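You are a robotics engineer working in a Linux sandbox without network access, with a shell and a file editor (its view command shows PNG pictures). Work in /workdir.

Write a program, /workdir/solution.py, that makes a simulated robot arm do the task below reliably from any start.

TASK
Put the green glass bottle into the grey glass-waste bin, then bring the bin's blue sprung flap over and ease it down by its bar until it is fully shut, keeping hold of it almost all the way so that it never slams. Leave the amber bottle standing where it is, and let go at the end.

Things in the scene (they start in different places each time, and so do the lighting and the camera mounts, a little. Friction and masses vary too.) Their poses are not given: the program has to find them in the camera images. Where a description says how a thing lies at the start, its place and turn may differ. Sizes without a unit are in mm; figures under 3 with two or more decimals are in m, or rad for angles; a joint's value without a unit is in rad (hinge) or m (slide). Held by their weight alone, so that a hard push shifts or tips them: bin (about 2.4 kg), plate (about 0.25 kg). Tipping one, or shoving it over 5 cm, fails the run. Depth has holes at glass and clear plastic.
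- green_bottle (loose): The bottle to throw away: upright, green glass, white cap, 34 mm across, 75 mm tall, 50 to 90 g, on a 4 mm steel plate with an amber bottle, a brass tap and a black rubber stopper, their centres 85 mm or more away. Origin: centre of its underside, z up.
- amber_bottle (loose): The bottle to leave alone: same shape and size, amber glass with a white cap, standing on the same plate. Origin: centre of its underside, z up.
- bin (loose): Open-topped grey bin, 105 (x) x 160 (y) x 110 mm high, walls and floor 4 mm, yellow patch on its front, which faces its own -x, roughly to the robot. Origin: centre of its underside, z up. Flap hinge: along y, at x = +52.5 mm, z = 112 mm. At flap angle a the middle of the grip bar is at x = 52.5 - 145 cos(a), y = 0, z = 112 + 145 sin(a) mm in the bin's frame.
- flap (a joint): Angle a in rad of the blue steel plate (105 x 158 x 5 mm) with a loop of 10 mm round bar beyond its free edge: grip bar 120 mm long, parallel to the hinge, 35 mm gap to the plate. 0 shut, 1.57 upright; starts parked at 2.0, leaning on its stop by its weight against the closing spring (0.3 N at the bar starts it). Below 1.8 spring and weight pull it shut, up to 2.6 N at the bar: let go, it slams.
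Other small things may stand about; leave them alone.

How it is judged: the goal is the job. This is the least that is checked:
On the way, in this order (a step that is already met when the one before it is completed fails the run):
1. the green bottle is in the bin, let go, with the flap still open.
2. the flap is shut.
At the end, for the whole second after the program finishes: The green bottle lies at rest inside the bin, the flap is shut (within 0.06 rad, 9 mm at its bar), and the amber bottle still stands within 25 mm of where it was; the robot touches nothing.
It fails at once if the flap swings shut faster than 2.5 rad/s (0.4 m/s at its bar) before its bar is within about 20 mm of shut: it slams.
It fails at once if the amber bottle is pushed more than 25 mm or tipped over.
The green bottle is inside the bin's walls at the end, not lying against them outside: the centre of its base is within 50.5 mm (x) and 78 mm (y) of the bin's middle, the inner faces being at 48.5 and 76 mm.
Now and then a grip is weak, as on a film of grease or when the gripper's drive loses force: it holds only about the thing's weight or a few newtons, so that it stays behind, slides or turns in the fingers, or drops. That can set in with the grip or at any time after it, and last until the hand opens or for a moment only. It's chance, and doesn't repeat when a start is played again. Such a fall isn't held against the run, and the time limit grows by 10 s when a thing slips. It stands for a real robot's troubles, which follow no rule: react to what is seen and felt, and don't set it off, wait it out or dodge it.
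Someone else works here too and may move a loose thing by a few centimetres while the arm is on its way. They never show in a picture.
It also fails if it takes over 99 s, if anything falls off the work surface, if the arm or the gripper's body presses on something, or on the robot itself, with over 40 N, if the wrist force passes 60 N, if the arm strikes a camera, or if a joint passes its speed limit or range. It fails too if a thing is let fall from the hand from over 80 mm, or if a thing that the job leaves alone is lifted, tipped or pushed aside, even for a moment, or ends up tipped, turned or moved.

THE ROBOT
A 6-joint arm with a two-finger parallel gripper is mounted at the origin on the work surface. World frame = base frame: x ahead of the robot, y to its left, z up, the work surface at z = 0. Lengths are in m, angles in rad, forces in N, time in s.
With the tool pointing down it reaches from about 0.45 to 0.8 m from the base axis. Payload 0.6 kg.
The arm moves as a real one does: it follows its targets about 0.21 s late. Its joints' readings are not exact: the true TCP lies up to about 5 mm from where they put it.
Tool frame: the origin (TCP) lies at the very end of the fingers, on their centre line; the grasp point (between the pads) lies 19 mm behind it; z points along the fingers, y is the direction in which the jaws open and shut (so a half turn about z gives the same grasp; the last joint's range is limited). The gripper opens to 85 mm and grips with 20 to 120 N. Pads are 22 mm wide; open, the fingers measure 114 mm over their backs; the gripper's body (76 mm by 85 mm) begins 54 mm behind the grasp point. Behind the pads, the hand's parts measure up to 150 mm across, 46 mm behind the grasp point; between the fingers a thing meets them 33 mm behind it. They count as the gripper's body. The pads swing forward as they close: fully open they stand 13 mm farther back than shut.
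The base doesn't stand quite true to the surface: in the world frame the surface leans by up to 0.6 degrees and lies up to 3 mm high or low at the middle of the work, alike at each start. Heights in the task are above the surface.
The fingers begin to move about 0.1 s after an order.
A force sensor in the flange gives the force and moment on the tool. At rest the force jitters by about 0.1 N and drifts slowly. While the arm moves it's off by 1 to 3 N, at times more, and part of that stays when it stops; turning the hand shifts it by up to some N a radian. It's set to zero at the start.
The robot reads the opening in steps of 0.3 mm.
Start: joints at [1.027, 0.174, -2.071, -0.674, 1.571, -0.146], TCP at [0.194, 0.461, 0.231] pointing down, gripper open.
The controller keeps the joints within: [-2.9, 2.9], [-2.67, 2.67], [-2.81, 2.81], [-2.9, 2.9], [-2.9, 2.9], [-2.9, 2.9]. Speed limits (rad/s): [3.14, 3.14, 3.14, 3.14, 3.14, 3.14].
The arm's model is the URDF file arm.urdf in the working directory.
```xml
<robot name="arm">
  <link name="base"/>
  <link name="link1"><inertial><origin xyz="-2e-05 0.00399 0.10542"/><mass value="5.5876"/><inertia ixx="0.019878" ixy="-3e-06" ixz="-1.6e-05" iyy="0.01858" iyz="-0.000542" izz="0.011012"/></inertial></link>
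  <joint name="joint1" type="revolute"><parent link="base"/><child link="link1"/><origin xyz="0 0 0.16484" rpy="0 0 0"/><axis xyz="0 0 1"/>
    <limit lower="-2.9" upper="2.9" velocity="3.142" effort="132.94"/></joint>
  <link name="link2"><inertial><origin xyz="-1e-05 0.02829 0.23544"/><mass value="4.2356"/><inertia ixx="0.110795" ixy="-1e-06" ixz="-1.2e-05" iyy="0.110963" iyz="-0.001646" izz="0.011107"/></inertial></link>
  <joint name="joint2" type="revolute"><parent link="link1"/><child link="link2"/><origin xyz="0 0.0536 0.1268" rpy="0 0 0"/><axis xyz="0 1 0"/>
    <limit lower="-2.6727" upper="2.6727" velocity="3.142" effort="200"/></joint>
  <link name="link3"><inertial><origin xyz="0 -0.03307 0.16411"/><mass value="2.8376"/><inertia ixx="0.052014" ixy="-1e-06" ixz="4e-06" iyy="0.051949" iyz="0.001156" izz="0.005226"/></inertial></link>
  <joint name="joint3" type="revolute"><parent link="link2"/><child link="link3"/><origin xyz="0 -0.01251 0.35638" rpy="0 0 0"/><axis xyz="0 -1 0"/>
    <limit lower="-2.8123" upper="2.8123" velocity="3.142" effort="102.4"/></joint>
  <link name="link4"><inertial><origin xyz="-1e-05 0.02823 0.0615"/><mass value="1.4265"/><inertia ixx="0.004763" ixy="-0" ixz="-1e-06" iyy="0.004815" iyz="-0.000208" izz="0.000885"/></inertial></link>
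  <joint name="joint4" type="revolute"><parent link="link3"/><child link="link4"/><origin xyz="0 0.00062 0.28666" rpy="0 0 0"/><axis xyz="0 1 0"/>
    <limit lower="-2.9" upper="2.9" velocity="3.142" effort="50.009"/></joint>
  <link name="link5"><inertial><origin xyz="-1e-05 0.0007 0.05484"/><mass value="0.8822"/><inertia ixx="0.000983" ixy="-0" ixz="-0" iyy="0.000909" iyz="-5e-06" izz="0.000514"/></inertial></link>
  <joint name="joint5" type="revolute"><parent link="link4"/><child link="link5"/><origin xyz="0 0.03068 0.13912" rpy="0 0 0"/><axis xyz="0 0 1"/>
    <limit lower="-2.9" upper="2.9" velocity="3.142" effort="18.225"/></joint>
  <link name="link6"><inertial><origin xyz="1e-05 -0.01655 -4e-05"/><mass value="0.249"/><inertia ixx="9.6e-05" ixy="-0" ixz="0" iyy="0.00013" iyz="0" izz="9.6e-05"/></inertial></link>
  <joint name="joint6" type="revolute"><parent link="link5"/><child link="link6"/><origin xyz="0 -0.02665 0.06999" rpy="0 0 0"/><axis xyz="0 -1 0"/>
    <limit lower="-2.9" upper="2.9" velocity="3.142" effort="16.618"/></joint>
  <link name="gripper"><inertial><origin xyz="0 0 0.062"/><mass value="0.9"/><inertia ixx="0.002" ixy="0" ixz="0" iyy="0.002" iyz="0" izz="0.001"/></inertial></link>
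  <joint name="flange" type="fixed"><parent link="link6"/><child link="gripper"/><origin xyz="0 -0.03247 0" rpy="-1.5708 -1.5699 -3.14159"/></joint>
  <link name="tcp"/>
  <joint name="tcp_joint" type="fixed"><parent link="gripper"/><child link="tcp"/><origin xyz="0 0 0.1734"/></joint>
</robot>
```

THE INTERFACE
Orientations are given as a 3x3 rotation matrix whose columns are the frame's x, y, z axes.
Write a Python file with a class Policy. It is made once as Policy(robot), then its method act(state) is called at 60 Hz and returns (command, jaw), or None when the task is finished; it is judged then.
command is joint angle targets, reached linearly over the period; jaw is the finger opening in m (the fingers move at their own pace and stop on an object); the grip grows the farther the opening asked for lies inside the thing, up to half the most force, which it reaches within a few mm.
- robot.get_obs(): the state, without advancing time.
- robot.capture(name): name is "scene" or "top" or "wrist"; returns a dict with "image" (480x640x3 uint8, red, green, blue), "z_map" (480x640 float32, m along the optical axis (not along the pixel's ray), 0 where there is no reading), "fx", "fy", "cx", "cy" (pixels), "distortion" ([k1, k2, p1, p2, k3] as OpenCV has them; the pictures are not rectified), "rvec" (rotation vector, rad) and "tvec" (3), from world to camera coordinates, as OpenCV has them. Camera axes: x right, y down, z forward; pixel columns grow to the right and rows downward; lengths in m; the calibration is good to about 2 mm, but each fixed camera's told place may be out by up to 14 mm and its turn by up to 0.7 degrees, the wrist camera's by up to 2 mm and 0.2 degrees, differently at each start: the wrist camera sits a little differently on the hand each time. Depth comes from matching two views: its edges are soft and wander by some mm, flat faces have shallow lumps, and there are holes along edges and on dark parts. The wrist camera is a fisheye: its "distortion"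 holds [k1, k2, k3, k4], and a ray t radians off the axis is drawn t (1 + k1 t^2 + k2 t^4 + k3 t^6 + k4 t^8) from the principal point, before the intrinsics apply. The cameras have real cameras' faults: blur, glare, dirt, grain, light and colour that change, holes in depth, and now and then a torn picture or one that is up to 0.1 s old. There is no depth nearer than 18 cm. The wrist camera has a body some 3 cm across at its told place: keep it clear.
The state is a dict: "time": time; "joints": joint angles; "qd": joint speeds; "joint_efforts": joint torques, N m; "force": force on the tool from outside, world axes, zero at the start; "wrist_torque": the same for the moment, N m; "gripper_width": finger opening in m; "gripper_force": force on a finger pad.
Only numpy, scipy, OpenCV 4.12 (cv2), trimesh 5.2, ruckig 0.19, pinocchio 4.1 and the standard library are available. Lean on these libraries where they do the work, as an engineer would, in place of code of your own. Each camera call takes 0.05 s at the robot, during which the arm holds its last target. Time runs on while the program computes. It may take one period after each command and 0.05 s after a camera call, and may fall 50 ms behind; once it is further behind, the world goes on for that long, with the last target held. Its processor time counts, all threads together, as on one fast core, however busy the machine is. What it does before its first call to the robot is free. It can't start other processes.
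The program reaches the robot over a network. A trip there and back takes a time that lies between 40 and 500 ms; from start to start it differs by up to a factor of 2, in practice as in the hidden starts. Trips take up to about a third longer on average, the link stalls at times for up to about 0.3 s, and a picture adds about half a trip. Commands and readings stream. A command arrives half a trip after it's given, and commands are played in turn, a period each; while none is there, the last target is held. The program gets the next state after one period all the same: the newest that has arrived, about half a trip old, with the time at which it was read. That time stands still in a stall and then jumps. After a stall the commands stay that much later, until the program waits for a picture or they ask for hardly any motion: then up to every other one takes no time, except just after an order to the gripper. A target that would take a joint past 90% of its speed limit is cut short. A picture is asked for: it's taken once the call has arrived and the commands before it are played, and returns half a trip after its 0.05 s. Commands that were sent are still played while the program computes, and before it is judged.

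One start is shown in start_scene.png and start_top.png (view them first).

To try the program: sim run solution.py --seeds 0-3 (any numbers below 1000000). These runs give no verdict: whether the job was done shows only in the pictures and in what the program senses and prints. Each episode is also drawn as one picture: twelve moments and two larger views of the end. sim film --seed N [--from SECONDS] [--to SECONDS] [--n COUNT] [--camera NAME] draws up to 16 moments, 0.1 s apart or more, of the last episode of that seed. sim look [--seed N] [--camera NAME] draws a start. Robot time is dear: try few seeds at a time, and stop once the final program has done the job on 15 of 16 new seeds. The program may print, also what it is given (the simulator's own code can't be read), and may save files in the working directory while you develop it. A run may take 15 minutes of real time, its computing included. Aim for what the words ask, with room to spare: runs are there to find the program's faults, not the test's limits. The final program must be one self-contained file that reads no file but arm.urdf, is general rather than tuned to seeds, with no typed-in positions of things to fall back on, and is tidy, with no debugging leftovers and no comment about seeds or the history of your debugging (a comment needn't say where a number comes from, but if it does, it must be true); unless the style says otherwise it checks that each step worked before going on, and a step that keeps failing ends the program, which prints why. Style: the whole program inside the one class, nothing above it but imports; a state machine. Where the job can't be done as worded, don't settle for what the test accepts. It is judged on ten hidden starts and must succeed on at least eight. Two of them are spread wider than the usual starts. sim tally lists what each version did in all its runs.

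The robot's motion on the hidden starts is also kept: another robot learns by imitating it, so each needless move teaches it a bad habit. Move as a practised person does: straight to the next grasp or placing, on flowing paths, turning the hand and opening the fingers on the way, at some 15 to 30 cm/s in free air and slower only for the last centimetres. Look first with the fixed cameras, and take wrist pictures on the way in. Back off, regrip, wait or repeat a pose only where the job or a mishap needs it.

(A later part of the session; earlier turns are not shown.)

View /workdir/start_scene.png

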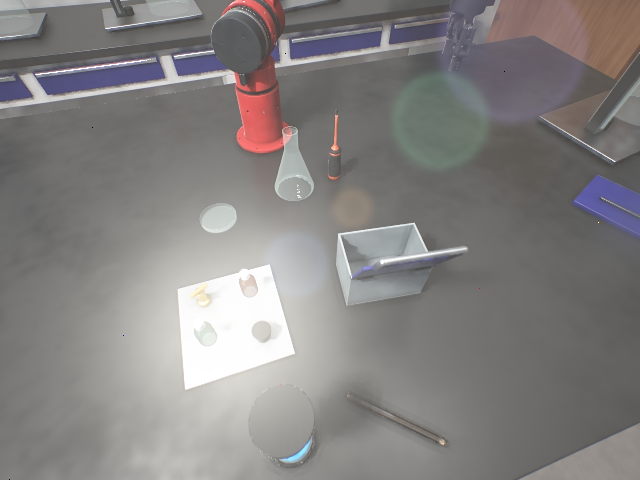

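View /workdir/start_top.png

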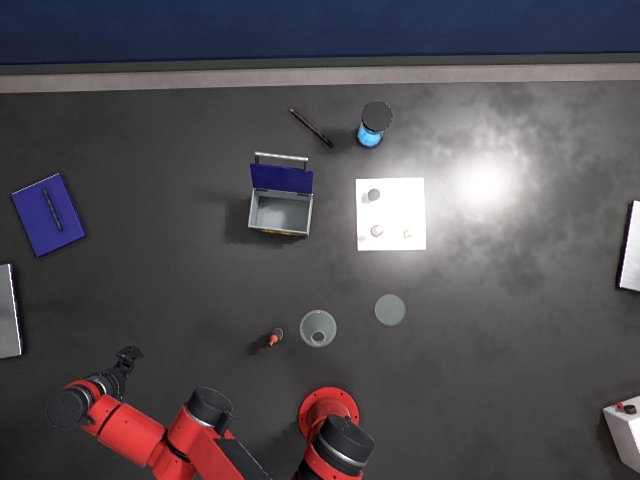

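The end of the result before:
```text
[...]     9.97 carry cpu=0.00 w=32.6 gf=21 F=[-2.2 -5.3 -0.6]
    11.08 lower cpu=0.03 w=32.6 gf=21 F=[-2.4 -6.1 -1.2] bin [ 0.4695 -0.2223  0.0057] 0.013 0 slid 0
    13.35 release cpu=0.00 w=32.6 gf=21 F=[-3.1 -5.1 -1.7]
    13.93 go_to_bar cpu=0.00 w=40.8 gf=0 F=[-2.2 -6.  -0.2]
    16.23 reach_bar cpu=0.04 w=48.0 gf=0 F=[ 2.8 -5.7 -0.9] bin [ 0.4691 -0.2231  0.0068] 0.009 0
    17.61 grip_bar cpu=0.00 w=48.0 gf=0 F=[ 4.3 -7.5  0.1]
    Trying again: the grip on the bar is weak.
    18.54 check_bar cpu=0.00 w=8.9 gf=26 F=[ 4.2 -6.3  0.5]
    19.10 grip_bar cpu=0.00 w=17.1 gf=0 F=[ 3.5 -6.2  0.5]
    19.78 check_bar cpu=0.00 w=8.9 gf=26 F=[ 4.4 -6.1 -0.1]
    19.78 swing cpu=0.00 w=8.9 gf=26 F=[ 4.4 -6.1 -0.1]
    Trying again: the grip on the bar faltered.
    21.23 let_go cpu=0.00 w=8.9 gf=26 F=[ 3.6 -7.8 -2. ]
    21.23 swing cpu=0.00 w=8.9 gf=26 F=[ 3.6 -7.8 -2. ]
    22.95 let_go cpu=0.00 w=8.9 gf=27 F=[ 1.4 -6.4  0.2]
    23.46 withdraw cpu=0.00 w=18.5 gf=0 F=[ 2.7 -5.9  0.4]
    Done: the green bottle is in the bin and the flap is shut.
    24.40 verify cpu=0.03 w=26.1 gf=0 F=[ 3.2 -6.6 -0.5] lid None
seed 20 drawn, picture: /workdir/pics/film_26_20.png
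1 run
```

```bash
cd /workdir; sim film --seed 17 --from 11 --to 25 --n 16 --camera wrist; cat solution.py
```

View /workdir/pics/film_25_17.png

```text
picture: /workdir/pics/part_1_17.png
from collections import deque
from itertools import product
from types import SimpleNamespace

import cv2
import numpy as np
import pinocchio as pin
import ruckig
from scipy.interpolate import BSpline
from scipy.spatial import cKDTree


class Policy:
    """Puts the green bottle into the bin, then eases the bin's flap shut by its bar.

    A state machine: `self.state` is the method that runs once the present motion is over.
    It checks the last step, starts the next motion and returns the following state.

        survey -> go_to_bottle -> inspect -> reach_bottle -> grip_bottle -> check_bottle
               -> carry -> lower -> release -> go_to_bar -> reach_bar -> grip_bar
               -> check_bar -> swing -> let_go -> withdraw -> verify

    A bottle that is missed or lost leads to `search` and `locate`; a bar that is missed or
    lost leads to `withdraw` and `verify`, which starts on the flap again if it is still open.

    A pose is [x, y, z, yaw, tilt_x, tilt_y] of the TCP: the tool points down with its x axis
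    (the camera's side) at `yaw`, and is then tilted by the rotation vector [tilt_x, tilt_y, 0].
    """

    DT = 1 / 60
    TRIES = 5

    # The things.
    PLATE_TOP = 0.004
    BOTTLE_RADIUS, BOTTLE_HEIGHT = 0.017, 0.075
    BIN_HALF, BIN_HEIGHT, WALL = np.array([0.0525, 0.080]), 0.110, 0.004
    HINGE = np.array([0.0525, 0.0, 0.112])
    FLAP_THICKNESS, HINGE_TO_BAR = 0.005, 0.145
    PARKED, SHUT_WITHIN = 2.0, 0.06

    # The arm and the hand.
    JOINT_LIMITS = np.array([2.85, 2.6, 2.72, 2.85, 2.85, 2.85])
    EASY_ELBOW = (0.6, 2.58)
    EASY_FOREARM = 0.255      # height that keeps it over clutter too thin or clear to be seen
    MAX_JOINT_STEP = 2.6 / 60
    GRASP_DEPTH = 0.019
    CAMERA = np.array([0.082, 0.016, -0.142])     # the wrist camera in the tool frame
    CAMERA_PITCH = 0.328                          # of its axis towards the fingers
    JAW_WIDE, JAW_NARROW, JAW_OFF_BAR = 0.062, 0.048, 0.026
    JAW_ON_BOTTLE, JAW_ON_BAR = 0.032, 0.0083     # light grips: the bar must turn in the pads

    # Heights of the TCP.
    GRIP_HEIGHT = 0.033       # above the base of the standing bottle
    LOOK_HEIGHT = 0.122       # above the surface, keeping the cap in the depth camera's range
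    CARRY_HEIGHT = 0.182      # above the surface, on arriving over the bin
    RELEASE_HEIGHT = 0.043    # above the surface, keeping the gripper's body over the rim

    FAST, NEAR, SLOW = 0.28, 0.16, 0.07           # m/s
    SETTLE = 0.12             # s for the lagging arm to come to rest before a picture
    MARGIN = 0.02

    def __init__(self, robot):
        self.model = pin.buildModelFromUrdf("arm.urdf")
        self.data = self.model.createData()
        self.tcp = self.model.getFrameId("tcp")
        self.bin_points, self.bin_normals = self.bin_surface()
        self.robot = robot
        self.rays = {}
        self.tries = {}
        self.blind_yaws = []      # turns of the hand from which the bottle could not be made out
        self.state = self.survey
        self.motion = None
        self.interrupted = False
        self.obs = self.q = self.pose = self.jaw = None
        self.bin = self.bottle = self.clutter = self.grasp = self.arc = None
        self.bin_doubt = 0.03     # how far the bin may be from self.bin until seen close by

    def act(self, state):
        self.obs = state
        if self.q is None:
            self.q = np.array(state["joints"], float)
            self.pose = self.pose_of(self.q)
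            self.jaw = min(state["gripper_width"], 0.085)
        while self.motion is None or next(self.motion, None) is None:
            self.motion = None
            if self.state is None:
                return None
            self.state = self.state()
        return self.q, self.jaw

    # ------------------------------------------------------------------ states

    def survey(self):
        """Find the bin, the green bottle and all else with the fixed cameras."""
        views = [self.look("top"), self.look("scene")]
        bins = [(view, found) for view in views if (found := self.find_bin(view)) is not None]
        if not bins:
            return self.retry(self.survey, "the bin is not to be seen")
        middle = np.mean([found.translation for _, found in bins], axis=0)
        for view, found in bins:
            # The cameras' told places disagree a little: meet halfway.
            shift = (middle - found.translation) * [1, 1, 0]
            view.eye += shift
            view.points += shift.astype(np.float32)
        self.bin = pin.SE3(bins[-1][1].rotation, middle)
        self.bottle = self.find_green(views)
        if self.bottle is None:
            return self.retry(self.survey, "the green bottle is not to be seen")
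        self.clutter = self.find_clutter(views)
        return self.go_to_bottle

    def go_to_bottle(self):
        self.grasp = self.choose_grasp()
        if self.grasp is None:
            return self.give_up("there is no room to grasp the green bottle")
        above = self.backed(self.grasp, self.LOOK_HEIGHT - self.grasp[2])
        self.jaw = self.JAW_WIDE
        self.start(self.travel(self.route(above), self.FAST), self.wait(self.SETTLE))
        return self.inspect

    def inspect(self):
        """Take a close look at the bottle, since it may have been moved."""
        view = self.look("wrist")
        seen = self.find_green([view])
        if seen is None:
            self.blind_yaws.append(self.pose[3])
            return self.retry(self.locate, "the green bottle is not under the hand")
        if self.bottle.pose == "standing" and seen.upright is not None:
            seen = seen.upright
        shift = np.linalg.norm(seen.at[:2] - self.bottle.at[:2])
        self.bottle = seen
        self.refresh_clutter(view)
        if not self.under_hand(seen.at):
            return self.retry(self.go_to_bottle, "the green bottle is elsewhere")
        if seen.pose == "lying" and shift > 0.007:
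            self.start(self.wait(0.6))
            return self.retry(self.inspect, "the green bottle is rolling")
        return self.reach_bottle

    def reach_bottle(self):
        self.grasp = self.choose_grasp(keep_turn=True)
        if self.grasp is None:
            return self.give_up("there is no room to grasp the green bottle")
        self.jaw = self.JAW_WIDE
        path = self.approach(self.grasp, 0.055)
        self.start(self.travel(path, self.NEAR, gently=0.02, guard=self.bump_guard()))
        return self.grip_bottle

    def grip_bottle(self):
        if self.interrupted:
            return self.retry(self.search, "the hand bumped into something by the bottle")
        self.start(self.close(self.JAW_ON_BOTTLE))
        return self.check_bottle

    def check_bottle(self):
        if not self.holding() or self.obs["gripper_width"] > 2 * self.BOTTLE_RADIUS + 0.004:
            return self.retry(self.search, "the fingers did not close on the bottle")
        if self.weak_grip():
            self.start(self.open(self.JAW_NARROW))
            return self.retry(self.grip_bottle, "the grip on the bottle is weak")
        return self.carry

    def carry(self):
        above = self.place_pose(self.CARRY_HEIGHT)
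        if above is None:
            return self.give_up("the bin cannot be reached")
        path = self.route(above, rise=0.03 if self.pose[2] < self.LOOK_HEIGHT else 0.0, laden=True)
        self.start(self.travel(path, self.FAST, guard=self.loss_guard()), self.wait(self.SETTLE))
        return self.lower

    def lower(self):
        """See where the bin now is and how the bottle hangs, and lower it to the floor."""
        if not self.holding():
            return self.retry(self.search, "the bottle slipped from the fingers")
        if self.interrupted:
            return self.retry(self.carry, "the grip on the bottle faltered")
        view = self.look("wrist")
        if not self.update_bin(view):
            return self.retry(self.lower, "the bin is not under the hand")
        goal = self.place_pose(self.RELEASE_HEIGHT + self.slid_down(view))
        if goal is None:
            return self.give_up("the bin cannot be reached")
        path = self.approach(goal, self.CARRY_HEIGHT - 0.018 - goal[2])
        bumped, lost = self.bump_guard(), self.loss_guard()
        self.start(self.travel(path, self.NEAR, gently=0.02, guard=lambda: bumped() or lost()))
        return self.release

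    def release(self):
        if not self.holding():
            return self.retry(self.search, "the bottle slipped from the fingers")
        if self.interrupted and self.pose_of(np.array(self.obs["joints"]))[2] > 0.085:
            self.start(self.draw_back(self.CARRY_HEIGHT - self.pose[2]))
            return self.retry(self.lower, "the bottle did not go down into the bin")
        self.start(self.open(self.JAW_NARROW))
        return self.go_to_bar

    def go_to_bar(self):
        self.arc = self.plan_arc()
        if self.arc is None:
            return self.give_up("the flap's bar cannot be reached")
        above = self.backed(self.arc[0], self.GRASP_DEPTH + 0.042)
        self.jaw = self.JAW_NARROW
        path = self.route(above, rise=max(self.BIN_HEIGHT + 0.01 - self.pose[2], 0.0))
        self.start(self.travel(path, self.FAST), self.wait(self.SETTLE))
        return self.reach_bar

    def reach_bar(self):
        """Check that the bottle is not outside the bin, locate the bar and straddle it."""
        view = self.look("wrist")
        if not self.update_bin(view):
            return self.retry(self.reach_bar, "the open flap is not under the hand")
        seen = self.find_green([view])
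        if seen is not None and seen.green > 0.08 and not self.in_bin(seen.at):
            self.bottle = seen
            return self.retry(self.go_to_bottle, "the bottle is outside the bin")
        self.arc = self.plan_arc()
        if self.arc is None:
            return self.give_up("the flap's bar cannot be reached")
        path = self.approach(self.arc[0], 0.035)
        self.start(self.travel(path, self.NEAR, gently=0.015, guard=self.bump_guard()))
        return self.grip_bar

    def grip_bar(self):
        if self.interrupted:
            return self.retry(self.withdraw, "the hand bumped into the flap")
        self.start(self.close(self.JAW_ON_BAR))
        return self.check_bar

    def check_bar(self):
        if not self.holding() or self.obs["gripper_width"] > 0.016:
            self.start(self.open(self.JAW_OFF_BAR))
            return self.retry(self.withdraw, "the fingers did not close on the bar")
        if self.weak_grip():
            self.start(self.open(self.JAW_OFF_BAR))
            return self.retry(self.grip_bar, "the grip on the bar is weak")
        return self.swing

    def swing(self):
        done = np.linalg.norm(self.arc - self.pose, axis=1).argmin()
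        path = self.arc[min(done, len(self.arc) - 3):]
        self.start(self.travel(path, self.NEAR, gently=0.04, guard=self.loss_guard()),
                   self.wait(0.2))
        return self.let_go

    def let_go(self):
        if self.interrupted and self.holding():
            return self.retry(self.swing, "the grip on the bar faltered")
        if self.interrupted:
            print("The bar slipped from the fingers.")
        self.start(self.open(self.JAW_OFF_BAR))
        return self.withdraw

    def withdraw(self):
        self.start(self.draw_back(0.07))
        return self.verify

    def verify(self):
        view = self.look("wrist")
        if self.flap_is_shut(view):
            print("Done: the green bottle is in the bin and the flap is shut.")
            return None
        if not self.update_bin(view):
            return self.retry(self.verify, "the flap is neither shut nor parked")
        return self.retry(self.go_to_bar, "the flap is still open")

    def search(self):
        """After a mishap with the bottle: open the hand and rise clear for a look."""
        self.start(self.open(max(self.jaw, self.JAW_NARROW)),
                   self.draw_back(max(self.LOOK_HEIGHT + 0.01 - self.pose[2], 0.0)))
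        return self.locate

    def locate(self):
        view = self.look("wrist")
        if self.pose[2] > self.CARRY_HEIGHT - 0.01:
            self.update_bin(view)
        seen = self.find_green([view])
        if seen is not None and seen.pose == "standing" and self.under_hand(seen.at) \
                and not self.in_bin(seen.at):
            self.bottle = seen
            self.refresh_clutter(view)
            return self.reach_bottle
        if seen is None:
            seen = self.find_green([self.look("top"), self.look("scene")])
        if seen is None:
            return self.retry(self.step_aside, "the green bottle is not to be seen")
        self.bottle = seen
        return self.go_to_bar if self.in_bin(seen.at) else self.go_to_bottle

    def step_aside(self):
        """Look from above the bin, which also takes the arm out of the fixed cameras' way."""
        goal = self.place_pose(0.24)
        if goal is None:
            return self.give_up("the bin cannot be reached")
        self.jaw = self.JAW_WIDE
        self.start(self.travel(self.route(goal), self.FAST), self.wait(self.SETTLE))
        return self.locate

    def retry(self, state, why):
        self.tries[why] = self.tries.get(why, 0) + 1
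        if self.tries[why] >= self.TRIES:
            return self.give_up(why)
        print(f"Trying again: {why}.")
        return state

    def give_up(self, why):
        print(f"Giving up: {why}.")
        return None

    # ------------------------------------------------------------------ feeling

    def holding(self):
        """Something presses on the pads, or keeps them wider than they were told to be."""
        return self.obs["gripper_force"] > 2.0 or self.obs["gripper_width"] > self.jaw + 0.0008

    def weak_grip(self):
        return self.obs["gripper_force"] < 8.0

    def loss_guard(self):
        felt = deque(maxlen=4)

        def lost():
            felt.append(self.holding())
            return len(felt) == felt.maxlen and not any(felt)
        return lost

    def bump_guard(self):
        before = np.array(self.obs["force"])
        return lambda: np.linalg.norm(self.obs["force"] - before) > 12.0

    # ------------------------------------------------------------------ motions
    # Each is a generator that sets self.q and self.jaw and yields once per period.

    def start(self, *motions):
        self.interrupted = False
        self.motion = (True for motion in motions for _ in motion)

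    def wait(self, seconds):
        yield from range(round(seconds / self.DT))

    def close(self, jaw):
        """Close the fingers and wait until they are read to have moved and come to rest."""
        self.jaw = jaw
        before, widths = self.obs["gripper_width"], {}
        for _ in self.wait(2.5):
            yield
            widths[self.obs["time"]] = self.obs["gripper_width"]
< truncated lines 348-653 >
...ight - normal @ view.eye) / (rays @ normal)
        return view.eye + rays * reach[..., None]

    @staticmethod
    def patches(mask, least, pad):
        """The mask's connected parts, each as a padded window and its own mask within that."""
        _, labels, boxes, _ = cv2.connectedComponentsWithStats(mask.astype(np.uint8), connectivity=4)
        for label in np.flatnonzero((boxes[1:, 4] >= least) & (boxes[1:, 4] < 6000)) + 1:
            left, top, wide, tall, _ = boxes[label]
            box = np.s_[max(top - pad, 0):top + tall + pad, max(left - pad, 0):left + wide + pad]
            yield box, labels[box] == label

    @staticmethod
    def tint(image, glass, around):
        """The glass's green over its red and over its blue, against what lies around it."""
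        red, green, blue = np.log((image[glass].mean(axis=0) + 5)
                                  / (np.median(image[around], axis=0) + 5))
        return green - red, green - blue

    def standing_bottles(self, view):
        """Each is a small cap on its own at the right height, over a body that gives no depth."""
        near = view.name == "wrist"
        level = view.valid & (abs(view.height - self.PLATE_TOP - self.BOTTLE_HEIGHT) < 0.014)
        for box, cap in self.patches(level, 20 if near else 5, 55 if near else 22):
            spots = view.points[box][cap]
            middle = spots.mean(axis=0)
            if not self.in_work_area(middle) or np.ptp(spots[:, :2], axis=0).max() > 0.032:
                continue
            rays, height, valid = view.rays[box], view.height[box], view.valid[box]
            if rays[cap, 2].max() > -0.3:
                continue
            top = np.percentile(height[cap], 65)
            axis = self.cast(view, rays[cap & (height > top - 0.004)], top).mean(axis=0)
            cap_gap, *gaps = (np.linalg.norm(self.cast(view, rays, z)[..., :2] - axis[:2], axis=2)
                              for z in (top - 0.005, 0.012, 0.025, 0.04))
            gap = np.min(gaps, axis=0)
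            body = (gap < 0.014) & (cap_gap > 0.011)
            around = (gap > 0.022) & (gap < 0.04) & (cap_gap > 0.018)
            taller = valid & (height > top + 0.012) & (
                np.linalg.norm(view.points[box][..., :2] - axis[:2], axis=2) < 0.025)
            if body.sum() < 8 or valid[body].mean() > 0.4 or not around.any() or taller.mean() > 0.002:
                continue
            floor = around & valid & (height < 0.009)
            base = np.median(height[floor]) if floor.sum() > 20 else self.PLATE_TOP
            ground = axis[2] - top + base
            yield SimpleNamespace(pose="standing", at=np.r_[axis[:2], ground + 0.025], ground=ground,
                                  green=self.tint(view.image[box], body, around)[0], upright=None)

    def fallen_bottles(self, view):
        """Bottle-sized holes in the depth, each taken for a lying bottle.

        One with no cap at either end may be a standing bottle whose cap glares: `upright`.
        """
        size = 5 if view.name == "wrist" else 3
        kernel = cv2.getStructuringElement(cv2.MORPH_ELLIPSE, (size, size))
        holes = cv2.morphologyEx(view.hole.astype(np.uint8), cv2.MORPH_OPEN, kernel)
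        for box, body in self.patches(holes, 40, 6 * size):
            rays, height, valid = view.rays[box][body], view.height[box], view.valid[box]
            if rays[:, 2].max() > -0.3:
                continue
            gap = cv2.distanceTransform((~body).astype(np.uint8), cv2.DIST_L2, 3)
            around = valid & (gap > 1.5 * size) & (gap < 4 * size)
            floor = around & (height < 0.009)
            base = np.median(height[floor]) if floor.sum() > 20 else self.PLATE_TOP
            outline = self.cast(view, rays, base + self.BOTTLE_RADIUS)
            middle = outline.mean(axis=0)
            spread, axes = np.linalg.eigh(np.cov(outline[:, :2].T))
            width, length = 3.7 * np.sqrt(abs(spread))
            if not (self.in_work_area(middle) and around.any()
                    and 0.02 < width < 0.055 and 0.035 < length < 0.1):
                continue
            axis = axes[:, 1]
            offset = view.points[box][..., :2] - middle[:2]
            along, aside = offset @ axis, offset @ [-axis[1], axis[0]]
            cap = valid & (height > base + 0.012) & (height < base + 0.032)
            cap &= (abs(aside) < 0.01) & (abs(along) > 0.025) & (abs(along) < 0.05)
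            ground, upright = middle[2] - self.BOTTLE_RADIUS, None
            green = min(self.tint(view.image[box], body, around))
            if cap.sum() > 10:
                middle[:2] += 0.007 * np.sign(np.median(along[cap])) * axis
            else:
                centre = self.cast(view, rays, base + 0.032).mean(axis=0)
                upright = SimpleNamespace(pose="standing", at=centre, ground=ground, green=green)
            yield SimpleNamespace(pose="lying", at=middle, ground=ground, green=green,
                                  heading=np.arctan2(axis[1], axis[0]), upright=upright)

    def find_green(self, views):
        """The greenest bottle, all the views taken together, or None.

        Glare can bleach it. It then still counts if it stands where the green one stood or,
        at the first look, if another bottle is clearly the amber one.
        """
        def close(a, b, distance):
            return np.linalg.norm(a.at[:2] - b.at[:2]) < distance

        standing = [bottle for view in views for bottle in self.standing_bottles(view)]
        first_look = self.bottle is None
        if first_look:
            standing = [bottle for bottle in standing if not self.in_bin(bottle.at, 0.01)]
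        scored = []
        for bottle in standing:
            score = np.mean([other.green for other in standing if close(bottle, other, 0.035)])
            if first_look:
                known = any(other.green < min(score, 0.0) - 0.04 and not close(bottle, other, 0.05)
                            for other in standing)
            else:
                known = close(bottle, self.bottle, 0.045)
            scored.append((score + 0.055 * known, bottle))
        if not first_look:
            scored += [(bottle.green - 0.02, bottle) for view in views
                       for bottle in self.fallen_bottles(view)
                       if not any(close(bottle, other, 0.035) for other in standing)]
        score, best = max(scored, key=lambda pair: pair[0], default=(0.0, None))
        return best if score > 0.025 else None

    def bin_surface(self):
        """Points on the bin and its flap, with their outward normals, in the bin's frame."""
        def box(low, high):
            for axis in range(3):
                for side, level in ((-1, low[axis]), (1, high[axis])):
                    ticks = [np.linspace(a, b, 2 * int((b - a) / 0.004 + 0.9) + 1)[1::2]
                             for a, b in zip(low, high)]
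                    ticks[axis] = [level]
                    points = np.stack(np.meshgrid(*ticks), axis=-1).reshape(-1, 3)
                    yield np.c_[points, np.tile(side * np.eye(3)[axis], (len(points), 1))]

        (x, y), z, w = self.BIN_HALF, self.BIN_HEIGHT, self.WALL
        walls = np.vstack([face for low, high in (
            ((-x, -y, 0), (w - x, y, z)), ((x - w, -y, 0), (x, y, z)),
            ((-x, -y, 0), (x, w - y, z)), ((-x, y - w, 0), (x, y, z))) for face in box(low, high)])
        bar = [(0.005 * np.cos(t) - self.HINGE_TO_BAR, along, 0.005 * np.sin(t), np.cos(t), 0, np.sin(t))
               for along in np.arange(-0.06, 0.061, 0.004) for t in np.arange(12) * np.pi / 6]
        flap = np.vstack([*box((-0.105, -0.079, -0.0025), (0, 0.079, 0.0025)), bar])
        swing = pin.exp3(np.array([0.0, self.PARKED, 0.0]))
        return (np.vstack([walls[:, :3], flap[:, :3] @ swing.T + self.HINGE]),
                np.vstack([walls[:, 3:], flap[:, 3:] @ swing.T]))

    def find_bin(self, view):
        """Find the parked flap, a wide slope above the rim's height, and fit the bin to it."""
        band = view.valid & (view.height > 0.125) & (view.height < 0.205)
        band &= self.in_work_area(view.points)
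        _, labels, boxes, _ = cv2.connectedComponentsWithStats(band.astype(np.uint8))
        for label in np.flatnonzero(boxes[1:, 4] > 120) + 1:
            points = view.points[labels == label].astype(float)
            spread, axes = np.linalg.eigh(np.cov(points[:, :2].T))
            if not 0.032 < np.sqrt(spread[1]) < 0.06:
                continue
            ahead = axes[:, 0] * np.sign(axes[0, 0])
            middle = points.mean(axis=0)
            behind = self.HINGE[0] - (middle[2] - self.HINGE[2]) / np.tan(self.PARKED)
            guess = pin.SE3(pin.rpy.rpyToMatrix(0.0, 0.0, np.arctan2(ahead[1], ahead[0])),
                            np.r_[middle[:2] - behind * ahead, 0.0])
            found = self.fit_bin(view, guess)
            if found is not None:
                return found
        return None

    def fit_bin(self, view, guess):
        """The open bin's pose on the surface by point-to-plane ICP, or None if it fits badly."""
        stride = np.s_[::3, ::3] if view.name == "wrist" else np.s_[:, :]
        points, height = view.points[stride], view.height[stride]
        points = points[view.valid[stride] & (height > 0.02) & (height < 0.27)].astype(float)
        local = (points - guess.translation) @ guess.rotation
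        points = points[(abs(local[:, 0] - 0.03) < 0.14) & (abs(local[:, 1]) < 0.13)]
        if len(points) < 150:
            return None
        points = points[::len(points) // 900 + 1]
        shape, normals = self.bin_points, self.bin_normals
        facing = ((guess.actInv(view.eye) - shape) * normals).sum(axis=1) > 0
        shape, normals = shape[facing], normals[facing]
        tree = cKDTree(shape, balanced_tree=False)

        place = guess.translation[:2].copy()
        heading = np.arctan2(guess.rotation[1, 0], guess.rotation[0, 0])
        for scale in np.geomspace(0.03, 0.002, 16):
            pose = pin.SE3(view.lean @ pin.rpy.rpyToMatrix(0.0, 0.0, heading),
                           np.r_[place, view.plane @ np.r_[place, 1.0]])
            local = (points - pose.translation) @ pose.rotation
            distance, nearest = tree.query(local)
            gap = local - shape[nearest]
            across = np.where((distance > 0.005)[:, None], gap / (distance[:, None] + 1e-9),
                              normals[nearest])
            weight = 1 / (1 + (distance / (scale + 0.002)) ** 2)
            rows = np.c_[across[:, :2], local[:, 0] * across[:, 1] - local[:, 1] * across[:, 0]]
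            step = np.linalg.lstsq(rows * weight[:, None], (gap * across).sum(axis=1) * weight,
                                   rcond=1e-3)[0]
            place += pose.rotation[:2, :2] @ step[:2]
            heading += step[2]
        return pose if np.mean(distance < 0.006) > 0.6 else None

    def update_bin(self, view):
        found = self.fit_bin(view, self.bin)
        if found is not None:
            self.bin, self.bin_doubt = found, 0.0
        return found is not None

    def under_hand(self, point):
        return np.linalg.norm(point[:2] - self.pose[:2]) < 0.065 and self.pose[2] < 0.22

    def in_bin(self, point, margin=0.0):
        return (abs(self.bin.actInv(np.array(point, float))[:2]) < self.BIN_HALF + margin).all()

    def standing_points(self, view):
        """Points above the surface that are neither the bin, the green bottle nor the robot."""
        solid = view.valid & (view.height > 0.018) & (view.height < 0.215)
        if view.name == "wrist":
            # Depth smears along edges, most of all along the fingers'.
            solid = cv2.erode(solid.astype(np.uint8), np.ones((5, 5), np.uint8)).astype(bool)
        points = view.points[solid]
        points = points[self.in_work_area(points)].astype(float)
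        points = points[np.unique((points // 0.006) @ [1e6, 1e3, 1], return_index=True)[1]]
        local = (points - self.bin.translation) @ self.bin.rotation
        on_bin = (abs(local[:, 1]) < 0.105) & (local[:, 0] > -0.075) & (local[:, 0] < 0.135)
        on_bottle = np.linalg.norm(points[:, :2] - self.bottle.at[:2], axis=1) < (
            0.05 if self.bottle.pose == "lying" else 0.035)
        on_hand = np.linalg.norm(points - self.backed(self.pose, 0.08)[:3], axis=1) < 0.1
        points = points[~(on_bin | on_bottle | on_hand)]
        # Glass gives no depth: add the other bottle's body.
        ring = [(self.BOTTLE_RADIUS * np.cos(t), self.BOTTLE_RADIUS * np.sin(t), z)
                for t in np.arange(8) * np.pi / 4 for z in (-0.005, 0.01, 0.025)]
        others = [other.at + ring for other in self.standing_bottles(view)
                  if np.linalg.norm(other.at[:2] - self.bottle.at[:2]) > 0.03]
        return np.vstack([points, *others])

    def find_clutter(self, views):
        return np.vstack([self.standing_points(view) for view in views])

    def refresh_clutter(self, view):
        def close_by(points):
            return np.linalg.norm(points[:, :2] - self.bottle.at[:2], axis=1) < 0.07

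        fresh = self.standing_points(view)
        fresh = fresh[np.linalg.norm(fresh[:, :2] - self.bottle.at[:2], axis=1) < 0.2]
        self.clutter = np.vstack([self.clutter[~close_by(self.clutter)], fresh])

    def slid_down(self, view):
        """How far the upright bottle has slid in the fingers, from its outline in the depth."""
        if self.bottle.pose == "lying":
            return 0.0
        window = np.s_[200:400, 260:380]
        across, down, _ = np.moveaxis(self.rays["wrist"][window], 2, 0)
        slopes = np.tan(self.CAMERA_PITCH + np.arctan(down))
        depth = self.CAMERA[0] / slopes * np.sqrt((1 + slopes ** 2) / (1 + down ** 2))
        on_axis = abs(self.CAMERA[1] + depth * across) < 0.005
        rows = (~view.hole[window] & on_axis).sum(axis=1) > 0.8 * on_axis.sum(axis=1)
        clear = (slopes * on_axis).sum(axis=1)[rows] / on_axis.sum(axis=1)[rows]
        if not ((clear < 0.55).any() and (clear > 0.55).any()):
            return 0.0
        foot, cap = clear[clear < 0.55].max(), clear[clear > 0.55].min()
        # The sight lines graze the foot's near edge and the far edge of the 19 mm cap.
        foot_depth = (self.BOTTLE_HEIGHT * cap + self.BOTTLE_RADIUS + 0.0095) / (cap - foot)
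        slid = foot_depth + self.CAMERA[2] - self.GRIP_HEIGHT
        return float(np.clip(slid - 0.004, 0.0, 0.025))

    def flap_is_shut(self, view):
        """Whether the flap's top is seen level with its hinge over the front of the bin."""
        local = (view.points[view.valid] - self.bin.translation) @ self.bin.rotation
        radius = self.HINGE[0] - local[:, 0]
        lid = (radius > 0.055) & (radius < 0.098) & (abs(local[:, 1]) < 0.06)
        if lid.sum() < 100:
            return False
        rise = view.height[view.valid][lid] - self.HINGE[2] - self.FLAP_THICKNESS / 2
        return abs(np.median(rise / radius[lid])) < self.SHUT_WITHIN
```

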